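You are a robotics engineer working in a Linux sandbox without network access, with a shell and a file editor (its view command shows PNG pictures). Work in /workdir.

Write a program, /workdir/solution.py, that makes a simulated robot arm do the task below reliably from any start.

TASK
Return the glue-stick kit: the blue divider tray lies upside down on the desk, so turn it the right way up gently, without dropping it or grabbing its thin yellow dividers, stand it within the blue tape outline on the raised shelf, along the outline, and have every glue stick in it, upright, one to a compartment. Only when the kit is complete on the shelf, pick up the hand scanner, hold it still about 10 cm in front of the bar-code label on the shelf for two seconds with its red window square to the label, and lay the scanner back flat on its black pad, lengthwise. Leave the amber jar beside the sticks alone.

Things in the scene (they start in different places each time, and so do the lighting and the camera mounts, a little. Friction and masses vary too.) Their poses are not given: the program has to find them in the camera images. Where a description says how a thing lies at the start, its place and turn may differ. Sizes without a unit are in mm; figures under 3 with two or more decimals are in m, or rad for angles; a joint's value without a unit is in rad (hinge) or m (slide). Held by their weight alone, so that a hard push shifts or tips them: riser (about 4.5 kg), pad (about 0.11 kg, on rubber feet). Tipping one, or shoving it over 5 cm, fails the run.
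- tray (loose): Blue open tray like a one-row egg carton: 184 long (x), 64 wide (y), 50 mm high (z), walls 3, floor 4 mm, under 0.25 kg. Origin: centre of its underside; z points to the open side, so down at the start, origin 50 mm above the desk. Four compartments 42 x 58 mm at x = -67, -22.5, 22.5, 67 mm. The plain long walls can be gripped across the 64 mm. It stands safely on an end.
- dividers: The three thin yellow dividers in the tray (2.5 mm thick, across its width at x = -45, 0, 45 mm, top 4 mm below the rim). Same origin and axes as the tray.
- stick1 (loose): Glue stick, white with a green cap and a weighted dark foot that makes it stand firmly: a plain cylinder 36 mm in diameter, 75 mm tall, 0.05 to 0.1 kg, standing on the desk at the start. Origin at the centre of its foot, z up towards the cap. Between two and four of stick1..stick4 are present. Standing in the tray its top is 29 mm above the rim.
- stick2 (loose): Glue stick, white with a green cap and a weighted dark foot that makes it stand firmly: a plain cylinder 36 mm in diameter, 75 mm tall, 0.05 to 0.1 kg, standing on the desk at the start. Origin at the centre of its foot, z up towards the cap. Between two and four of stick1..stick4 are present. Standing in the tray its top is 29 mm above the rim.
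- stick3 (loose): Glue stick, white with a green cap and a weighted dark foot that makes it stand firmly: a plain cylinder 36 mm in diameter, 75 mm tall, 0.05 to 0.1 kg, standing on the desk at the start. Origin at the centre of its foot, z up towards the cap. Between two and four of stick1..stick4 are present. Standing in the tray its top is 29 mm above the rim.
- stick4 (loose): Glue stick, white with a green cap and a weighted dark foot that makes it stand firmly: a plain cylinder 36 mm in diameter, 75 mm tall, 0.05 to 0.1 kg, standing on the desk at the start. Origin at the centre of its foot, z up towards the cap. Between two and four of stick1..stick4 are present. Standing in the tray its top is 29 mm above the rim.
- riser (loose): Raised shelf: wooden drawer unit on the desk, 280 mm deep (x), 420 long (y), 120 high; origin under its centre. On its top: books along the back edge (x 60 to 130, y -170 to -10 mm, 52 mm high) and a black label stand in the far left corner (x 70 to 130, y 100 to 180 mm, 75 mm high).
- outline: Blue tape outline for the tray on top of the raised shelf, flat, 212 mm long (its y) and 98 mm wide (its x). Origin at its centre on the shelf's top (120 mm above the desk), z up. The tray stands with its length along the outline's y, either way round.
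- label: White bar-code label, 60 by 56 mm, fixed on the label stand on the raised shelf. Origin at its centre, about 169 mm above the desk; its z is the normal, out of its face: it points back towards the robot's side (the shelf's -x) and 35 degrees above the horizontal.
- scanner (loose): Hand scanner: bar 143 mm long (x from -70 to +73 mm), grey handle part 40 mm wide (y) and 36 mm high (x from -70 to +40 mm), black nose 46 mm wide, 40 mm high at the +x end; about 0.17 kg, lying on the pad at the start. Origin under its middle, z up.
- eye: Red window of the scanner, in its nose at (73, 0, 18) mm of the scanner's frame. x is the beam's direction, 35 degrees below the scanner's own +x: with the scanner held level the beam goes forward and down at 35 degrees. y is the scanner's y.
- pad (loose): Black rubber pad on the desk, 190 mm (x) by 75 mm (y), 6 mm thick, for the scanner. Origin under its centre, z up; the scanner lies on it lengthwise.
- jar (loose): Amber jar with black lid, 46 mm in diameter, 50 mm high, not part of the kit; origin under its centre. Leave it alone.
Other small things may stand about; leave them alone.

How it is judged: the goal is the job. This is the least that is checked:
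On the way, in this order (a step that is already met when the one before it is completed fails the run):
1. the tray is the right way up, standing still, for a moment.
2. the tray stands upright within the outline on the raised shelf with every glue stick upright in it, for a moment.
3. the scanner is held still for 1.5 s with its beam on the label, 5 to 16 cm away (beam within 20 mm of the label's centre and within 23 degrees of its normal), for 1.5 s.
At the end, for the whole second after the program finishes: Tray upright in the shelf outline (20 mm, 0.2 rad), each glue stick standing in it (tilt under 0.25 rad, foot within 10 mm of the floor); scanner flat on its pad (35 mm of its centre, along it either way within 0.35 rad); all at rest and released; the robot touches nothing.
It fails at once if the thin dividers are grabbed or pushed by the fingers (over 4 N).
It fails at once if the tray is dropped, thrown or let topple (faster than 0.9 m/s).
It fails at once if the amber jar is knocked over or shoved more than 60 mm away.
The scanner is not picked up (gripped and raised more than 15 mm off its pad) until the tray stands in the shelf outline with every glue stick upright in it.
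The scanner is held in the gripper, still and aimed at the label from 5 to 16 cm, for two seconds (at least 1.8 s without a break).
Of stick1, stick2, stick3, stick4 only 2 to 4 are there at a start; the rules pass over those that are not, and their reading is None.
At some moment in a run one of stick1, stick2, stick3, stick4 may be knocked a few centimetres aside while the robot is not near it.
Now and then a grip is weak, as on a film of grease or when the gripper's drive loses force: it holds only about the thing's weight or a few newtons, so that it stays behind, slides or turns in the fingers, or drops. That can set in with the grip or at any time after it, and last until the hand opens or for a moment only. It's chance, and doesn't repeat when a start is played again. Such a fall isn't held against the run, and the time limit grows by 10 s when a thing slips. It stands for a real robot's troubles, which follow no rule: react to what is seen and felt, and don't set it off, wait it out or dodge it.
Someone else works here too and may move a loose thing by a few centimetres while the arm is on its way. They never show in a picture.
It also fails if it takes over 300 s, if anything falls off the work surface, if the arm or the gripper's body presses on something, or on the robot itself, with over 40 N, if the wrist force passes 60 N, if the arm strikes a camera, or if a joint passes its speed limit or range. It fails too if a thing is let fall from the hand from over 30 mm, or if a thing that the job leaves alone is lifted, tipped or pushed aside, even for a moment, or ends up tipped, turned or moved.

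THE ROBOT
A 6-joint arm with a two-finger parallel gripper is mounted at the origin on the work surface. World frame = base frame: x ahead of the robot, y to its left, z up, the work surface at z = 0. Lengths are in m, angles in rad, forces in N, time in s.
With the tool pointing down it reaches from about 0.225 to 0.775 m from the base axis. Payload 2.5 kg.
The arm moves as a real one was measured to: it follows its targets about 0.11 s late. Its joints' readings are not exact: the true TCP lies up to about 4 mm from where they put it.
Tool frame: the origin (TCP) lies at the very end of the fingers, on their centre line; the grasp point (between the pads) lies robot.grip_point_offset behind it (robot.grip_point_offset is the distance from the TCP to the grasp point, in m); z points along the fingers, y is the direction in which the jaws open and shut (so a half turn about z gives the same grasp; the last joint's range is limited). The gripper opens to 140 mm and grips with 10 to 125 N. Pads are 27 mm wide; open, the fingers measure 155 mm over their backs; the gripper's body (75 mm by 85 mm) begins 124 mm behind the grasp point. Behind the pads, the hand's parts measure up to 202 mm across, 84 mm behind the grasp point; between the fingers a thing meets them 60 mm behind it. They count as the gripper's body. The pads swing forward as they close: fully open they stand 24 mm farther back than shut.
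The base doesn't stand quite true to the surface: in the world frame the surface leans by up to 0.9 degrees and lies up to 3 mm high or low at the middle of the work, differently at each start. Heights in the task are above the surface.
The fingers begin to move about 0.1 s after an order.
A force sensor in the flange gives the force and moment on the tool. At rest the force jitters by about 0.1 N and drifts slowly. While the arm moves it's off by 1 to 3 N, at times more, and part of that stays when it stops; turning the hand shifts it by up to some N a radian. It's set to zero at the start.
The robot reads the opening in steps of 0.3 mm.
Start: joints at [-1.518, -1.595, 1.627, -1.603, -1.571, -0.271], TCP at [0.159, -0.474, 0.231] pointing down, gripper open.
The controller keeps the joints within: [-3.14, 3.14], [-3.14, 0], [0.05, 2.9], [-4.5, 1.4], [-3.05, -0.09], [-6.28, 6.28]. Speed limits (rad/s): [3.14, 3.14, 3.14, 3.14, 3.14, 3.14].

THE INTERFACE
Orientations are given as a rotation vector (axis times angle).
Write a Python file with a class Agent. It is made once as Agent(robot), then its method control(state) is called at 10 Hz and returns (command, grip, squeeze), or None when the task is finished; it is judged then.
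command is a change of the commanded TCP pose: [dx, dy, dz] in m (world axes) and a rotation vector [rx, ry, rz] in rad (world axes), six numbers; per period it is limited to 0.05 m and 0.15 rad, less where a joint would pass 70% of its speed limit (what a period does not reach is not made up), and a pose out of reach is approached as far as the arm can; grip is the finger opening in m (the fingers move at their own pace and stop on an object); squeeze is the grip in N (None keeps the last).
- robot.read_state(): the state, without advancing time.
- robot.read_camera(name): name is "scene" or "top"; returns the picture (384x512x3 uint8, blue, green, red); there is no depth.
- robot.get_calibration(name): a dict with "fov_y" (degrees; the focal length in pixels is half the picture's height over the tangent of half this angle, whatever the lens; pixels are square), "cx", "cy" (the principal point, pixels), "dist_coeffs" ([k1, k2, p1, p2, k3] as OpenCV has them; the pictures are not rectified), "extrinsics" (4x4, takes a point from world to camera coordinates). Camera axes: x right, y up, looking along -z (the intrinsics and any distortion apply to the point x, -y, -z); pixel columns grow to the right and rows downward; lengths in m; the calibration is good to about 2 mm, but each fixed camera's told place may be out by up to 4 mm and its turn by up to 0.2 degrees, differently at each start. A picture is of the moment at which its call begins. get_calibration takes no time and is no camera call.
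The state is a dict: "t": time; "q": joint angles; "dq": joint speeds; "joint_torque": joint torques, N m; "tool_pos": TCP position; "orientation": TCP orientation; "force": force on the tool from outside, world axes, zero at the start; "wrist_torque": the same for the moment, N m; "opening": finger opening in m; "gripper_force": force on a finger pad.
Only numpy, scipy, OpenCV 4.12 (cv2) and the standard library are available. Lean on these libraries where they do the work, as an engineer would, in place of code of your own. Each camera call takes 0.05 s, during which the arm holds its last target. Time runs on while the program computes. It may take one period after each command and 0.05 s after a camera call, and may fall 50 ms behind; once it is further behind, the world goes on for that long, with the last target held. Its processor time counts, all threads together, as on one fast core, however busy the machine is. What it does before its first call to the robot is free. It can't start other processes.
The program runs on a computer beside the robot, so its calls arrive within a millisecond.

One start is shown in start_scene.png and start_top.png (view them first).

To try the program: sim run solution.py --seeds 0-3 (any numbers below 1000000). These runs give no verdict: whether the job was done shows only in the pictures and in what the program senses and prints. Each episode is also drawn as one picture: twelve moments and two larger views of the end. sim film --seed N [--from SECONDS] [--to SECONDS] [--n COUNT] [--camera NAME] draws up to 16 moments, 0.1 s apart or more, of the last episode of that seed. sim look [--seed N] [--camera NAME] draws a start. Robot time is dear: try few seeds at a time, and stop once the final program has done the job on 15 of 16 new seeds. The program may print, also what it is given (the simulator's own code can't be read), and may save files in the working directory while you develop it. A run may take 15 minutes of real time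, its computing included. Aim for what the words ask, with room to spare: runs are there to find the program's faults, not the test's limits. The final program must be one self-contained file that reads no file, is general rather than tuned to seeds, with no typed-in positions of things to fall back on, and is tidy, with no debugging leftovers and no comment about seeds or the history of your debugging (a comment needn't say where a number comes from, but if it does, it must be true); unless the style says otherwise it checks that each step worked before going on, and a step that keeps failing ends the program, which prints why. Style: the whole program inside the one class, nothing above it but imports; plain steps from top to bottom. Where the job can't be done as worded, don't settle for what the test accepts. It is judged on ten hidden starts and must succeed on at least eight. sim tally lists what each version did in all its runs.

```bash
cd /workdir; ls -la; sim --help; nproc; python3 -c "import sys; print(sys.version)"
```

View /workdir/start_scene.png

View /workdir/start_top.png

```text
total 556
drwxr-xr-x  3 agent agent   4096 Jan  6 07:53 .
drwxr-xr-x 23 root  root    4096 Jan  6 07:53 ..
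drwxr-xr-x  2 agent agent   4096 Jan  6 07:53 pics
-rw-r--r--  1 agent agent 278098 Jan  1  1970 start_scene.png
-rw-r--r--  1 agent agent 278299 Jan  1  1970 start_top.png
usage: sim [-h] {run,look,film,tally} ...

positional arguments:
  {run,look,film,tally}

options:
  -h, --help            show this help message and exit
4
3.13.15 (main, Aug  5 2026, 12:25:43) [GCC 15.3.0]
```

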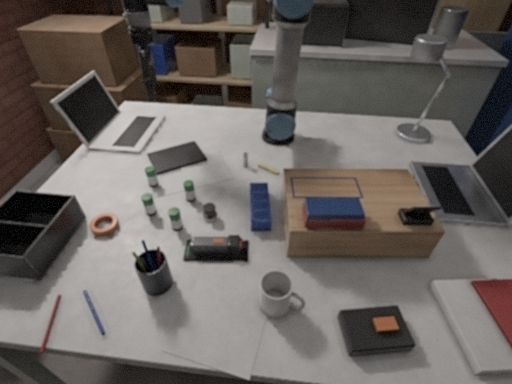

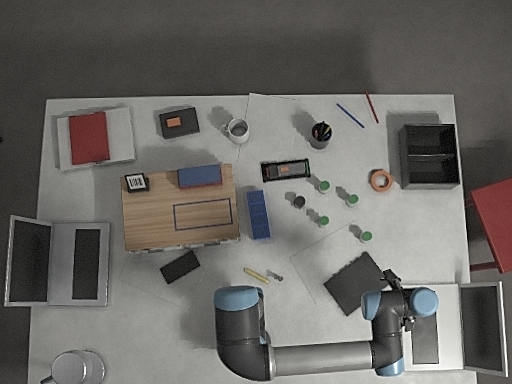

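```bash
cd /workdir; for c in run look film tally; do sim $c --help; done; ls pics; python3 -c "
import cv2
for n,b in (('top',(110,140,400,290)),('scene',(120,130,460,290))):
    im=cv2.imread(f'start_{n}.png');print(im.shape)
    cv2.imwrite(f'/tmp/{n}.png',cv2.resize(im[b[1]:b[3],b[0]:b[2]],None,fx=5,fy=5,interpolation=cv2.INTER_CUBIC))
"; pip list 2>/dev/null
```

View /tmp/top.png

View /tmp/scene.png

```text
usage: sim run [-h] [--seeds SEEDS] [--film] program

positional arguments:
  program

options:
  -h, --help     show this help message and exit
  --seeds SEEDS
  --film
usage: sim look [-h] [--seed SEED] [--camera CAMERA]

options:
  -h, --help       show this help message and exit
  --seed SEED
  --camera CAMERA
usage: sim film [-h] [--seed SEED] [--from START] [--to STOP] [--n N]
                [--camera CAMERA]

options:
  -h, --help       show this help message and exit
  --seed SEED
  --from START
  --to STOP
  --n N
  --camera CAMERA
usage: sim tally [-h] [program]

positional arguments:
  program

options:
  -h, --help  show this help message and exit
(384, 512, 3)
(384, 512, 3)
```

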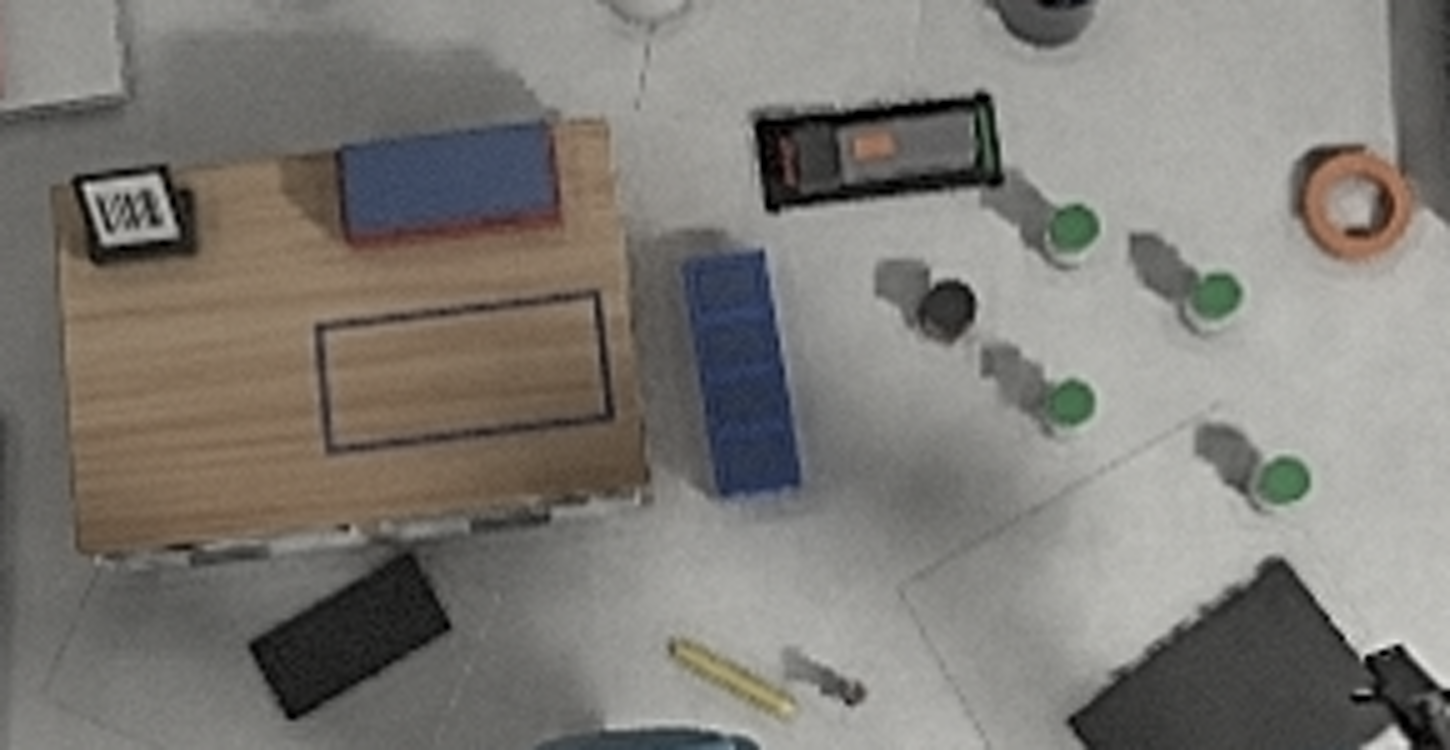

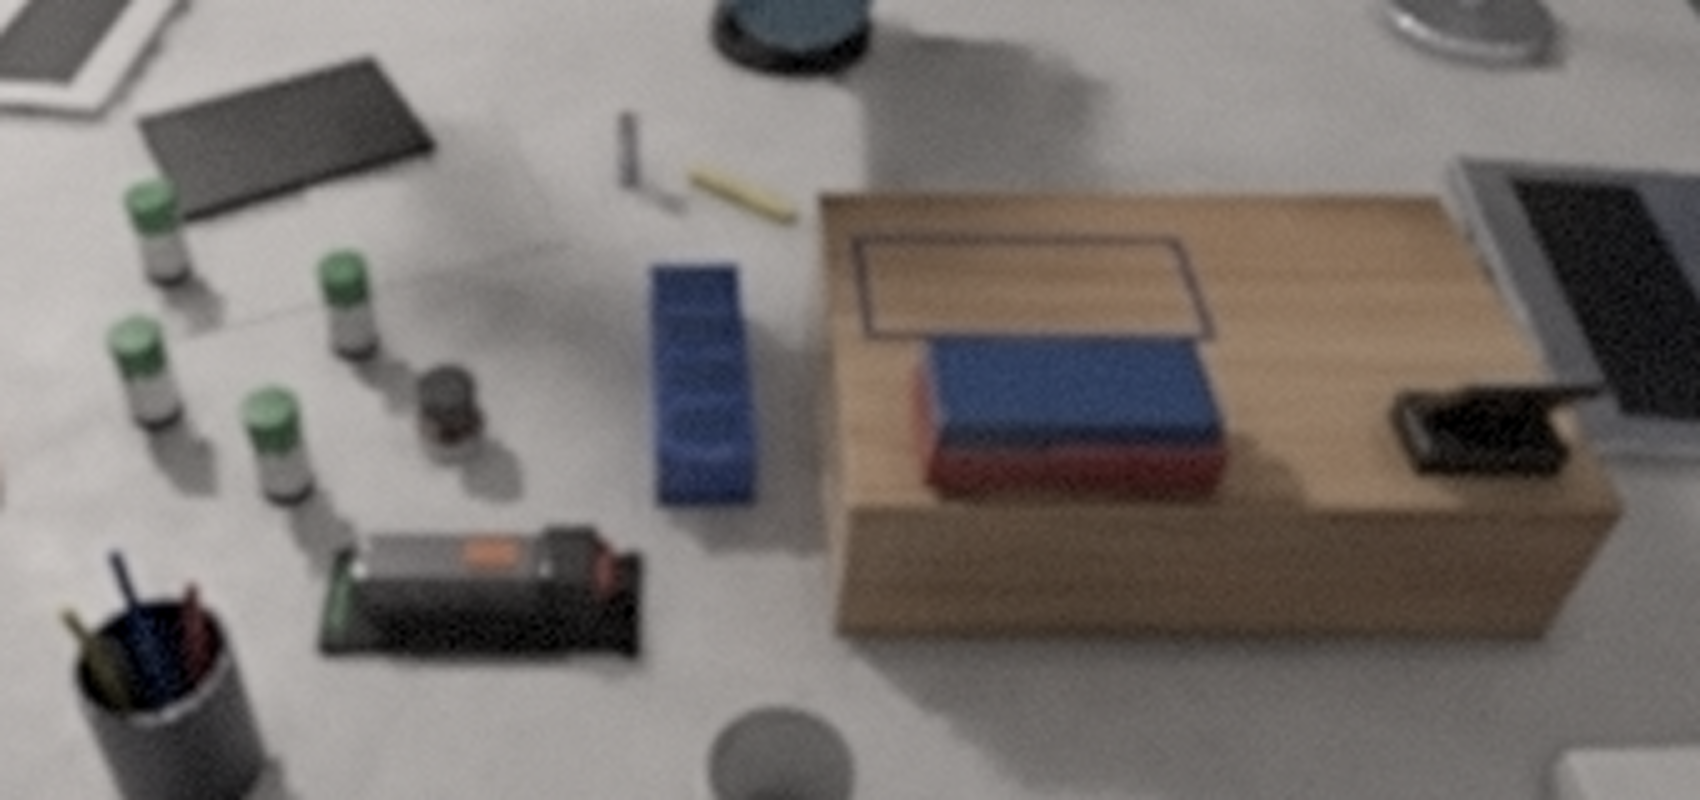

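```bash
cd /workdir; mkdir -p data; cat > probe.py <<'E'
import numpy as np, cv2, pickle, time, os
class Agent:
    def __init__(s, robot):
        s.r=robot
    def control(s,state):
        r=s.r
        d={'state':state,'off':r.grip_point_offset}
        for n in ('top','scene'):
            d[n]=[r.read_camera(n) for _ in range(4)]
            d[n+'_cal']=r.get_calibration(n)
        k=len(os.listdir('data'))
        pickle.dump(d,open(f'data/{time.time_ns()}.pk','wb'))
        print(state,r.grip_point_offset,d['top_cal'],d['scene_cal'],[a for a in dir(r) if a[0]!='_'])
        return None
E
time sim run probe.py --seeds 0-1; ls data pics
```

```text
seed 0: ran (1.7 s)
  peaks (forces smoothed over 0.04 s; joint_speed as a share of its limit): {'wrist_N': 0.03, 'joint_speed': 0.0}
  printed:
    {'t': 0.0, 'q': array([-1.5183  , -1.5945  ,  1.6272  , -1.6035  , -1.5708  , -0.271308]), 'dq': array([ 0.00049925, -0.00015132, -0.00021513, -0.00064221, -0.00013652,
           -0.00011634]), 'joint_torque': array([-1.28678637e-01, -2.19836694e+01, -2.37459774e+01, -2.67386990e+00,
           -1.61785590e-03,  2.62783314e-03]), 'tool_pos': array([ 0.15909098, -0.47402375,  0.23119886]), 'orientation': array([ 2.55047326e+00, -1.83430044e+00, -8.90949512e-07]), 'force': array([0., 0., 0.]), 'wrist_torque': array([-4.73592192e-05, -6.66359344e-04,  4.03087697e-04]), 'gripper_force': 0.0, 'opening': 0.140007} 0.0188 {'fov_y': 41.426553268518695, 'cx': 257.4748473400521, 'cy': 193.08315460758152, 'dist_coeffs': array([-0.10430023,  0.        ,  0.        ,  0.        ,  0.        ]), 'extrinsics': array([[ 0.01227763, -0.99990491, -0.00627934, -0.0513404 ],
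           [ 0.9804954 ,  0.0108069 ,  0.19624471, -0.55322411],
           [-0.19615819, -0.00856628,  0.98053485, -1.87257435],
           [ 0.        ,  0.        ,  0.        ,  1.        ]])} {'fov_y': 64.32677964562012, 'cx': 255.89102037328337, 'cy': 192.18246211628693, 'dist_coeffs': array([-0.00935903,  0.        ,  0.        ,  0.        ,  0.        ]), 'extrinsics': array([[-0.12132097,  0.99251173,  0.01420155,  0.11196013],
           [-0.68344999, -0.09390094,  0.72393281,  0.27886682],
           [ 0.71984535,  0.07812218,  0.68972429, -1.40372479],
           [ 0.        ,  0.        ,  0.        ,  1.        ]])} ['IKError', 'get_calibration', 'grip_point_offset', 'read_camera', 'read_state']
seed 1: ran (1.7 s)
  peaks (forces smoothed over 0.04 s; joint_speed as a share of its limit): {'wrist_N': 0.02, 'joint_speed': 0.0}
  printed:
    {'t': 0.0, 'q': array([-1.5183  , -1.5945  ,  1.6272  , -1.6035  , -1.5708  , -0.271296]), 'dq': array([-2.85501781e-04, -1.40301298e-06, -9.21836332e-04,  3.02709033e-04,
            5.60146077e-04,  4.34343500e-04]), 'joint_torque': array([ 2.95163843e-01, -2.23585282e+01, -2.37203870e+01, -2.65660755e+00,
            2.98566817e-02,  6.06656731e-03]), 'tool_pos': array([ 0.15909098, -0.47402375,  0.23119886]), 'orientation': array([ 2.55046226e+00, -1.83431574e+00, -8.90900846e-07]), 'force': array([0., 0., 0.]), 'wrist_torque': array([0.00772348, 0.00514869, 0.00291029]), 'gripper_force': 0.0, 'opening': 0.140007} 0.0188 {'fov_y': 41.426553268518695, 'cx': 257.4748473400521, 'cy': 193.08315460758152, 'dist_coeffs': array([-0.10430023,  0.        ,  0.        ,  0.        ,  0.        ]), 'extrinsics': array([[-7.31047754e-02, -9.97323305e-01,  1.38430678e-03,
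            -1.15736916e-02],
           [ 9.79339680e-01, -7.15240123e-02,  1.89151015e-01,
            -5.63505546e-01],
           [-1.88545704e-01,  1.51835490e-02,  9.81947034e-01,
            -1.85636984e+00],
           [ 0.00000000e+00,  0.00000000e+00,  0.00000000e+00,
             1.00000000e+00]])} {'fov_y': 64.32677964562012, 'cx': 255.89102037328337, 'cy': 192.18246211628693, 'dist_coeffs': array([-0.00935903,  0.        ,  0.        ,  0.        ,  0.        ]), 'extrinsics': array([[-0.14140068,  0.98985667, -0.01377031,  0.12972732],
           [-0.69992192, -0.09012722,  0.70850998,  0.31422863],
           [ 0.70008225,  0.10982193,  0.70556643, -1.38395912],
           [ 0.        ,  0.        ,  0.        ,  1.        ]])} ['IKError', 'get_calibration', 'grip_point_offset', 'read_camera', 'read_state']
2 run
data:
1799222067463432399.pk
1799222067613122276.pk

pics:

real	0m3.898s
user	0m0.022s
sys	0m0.007s
```

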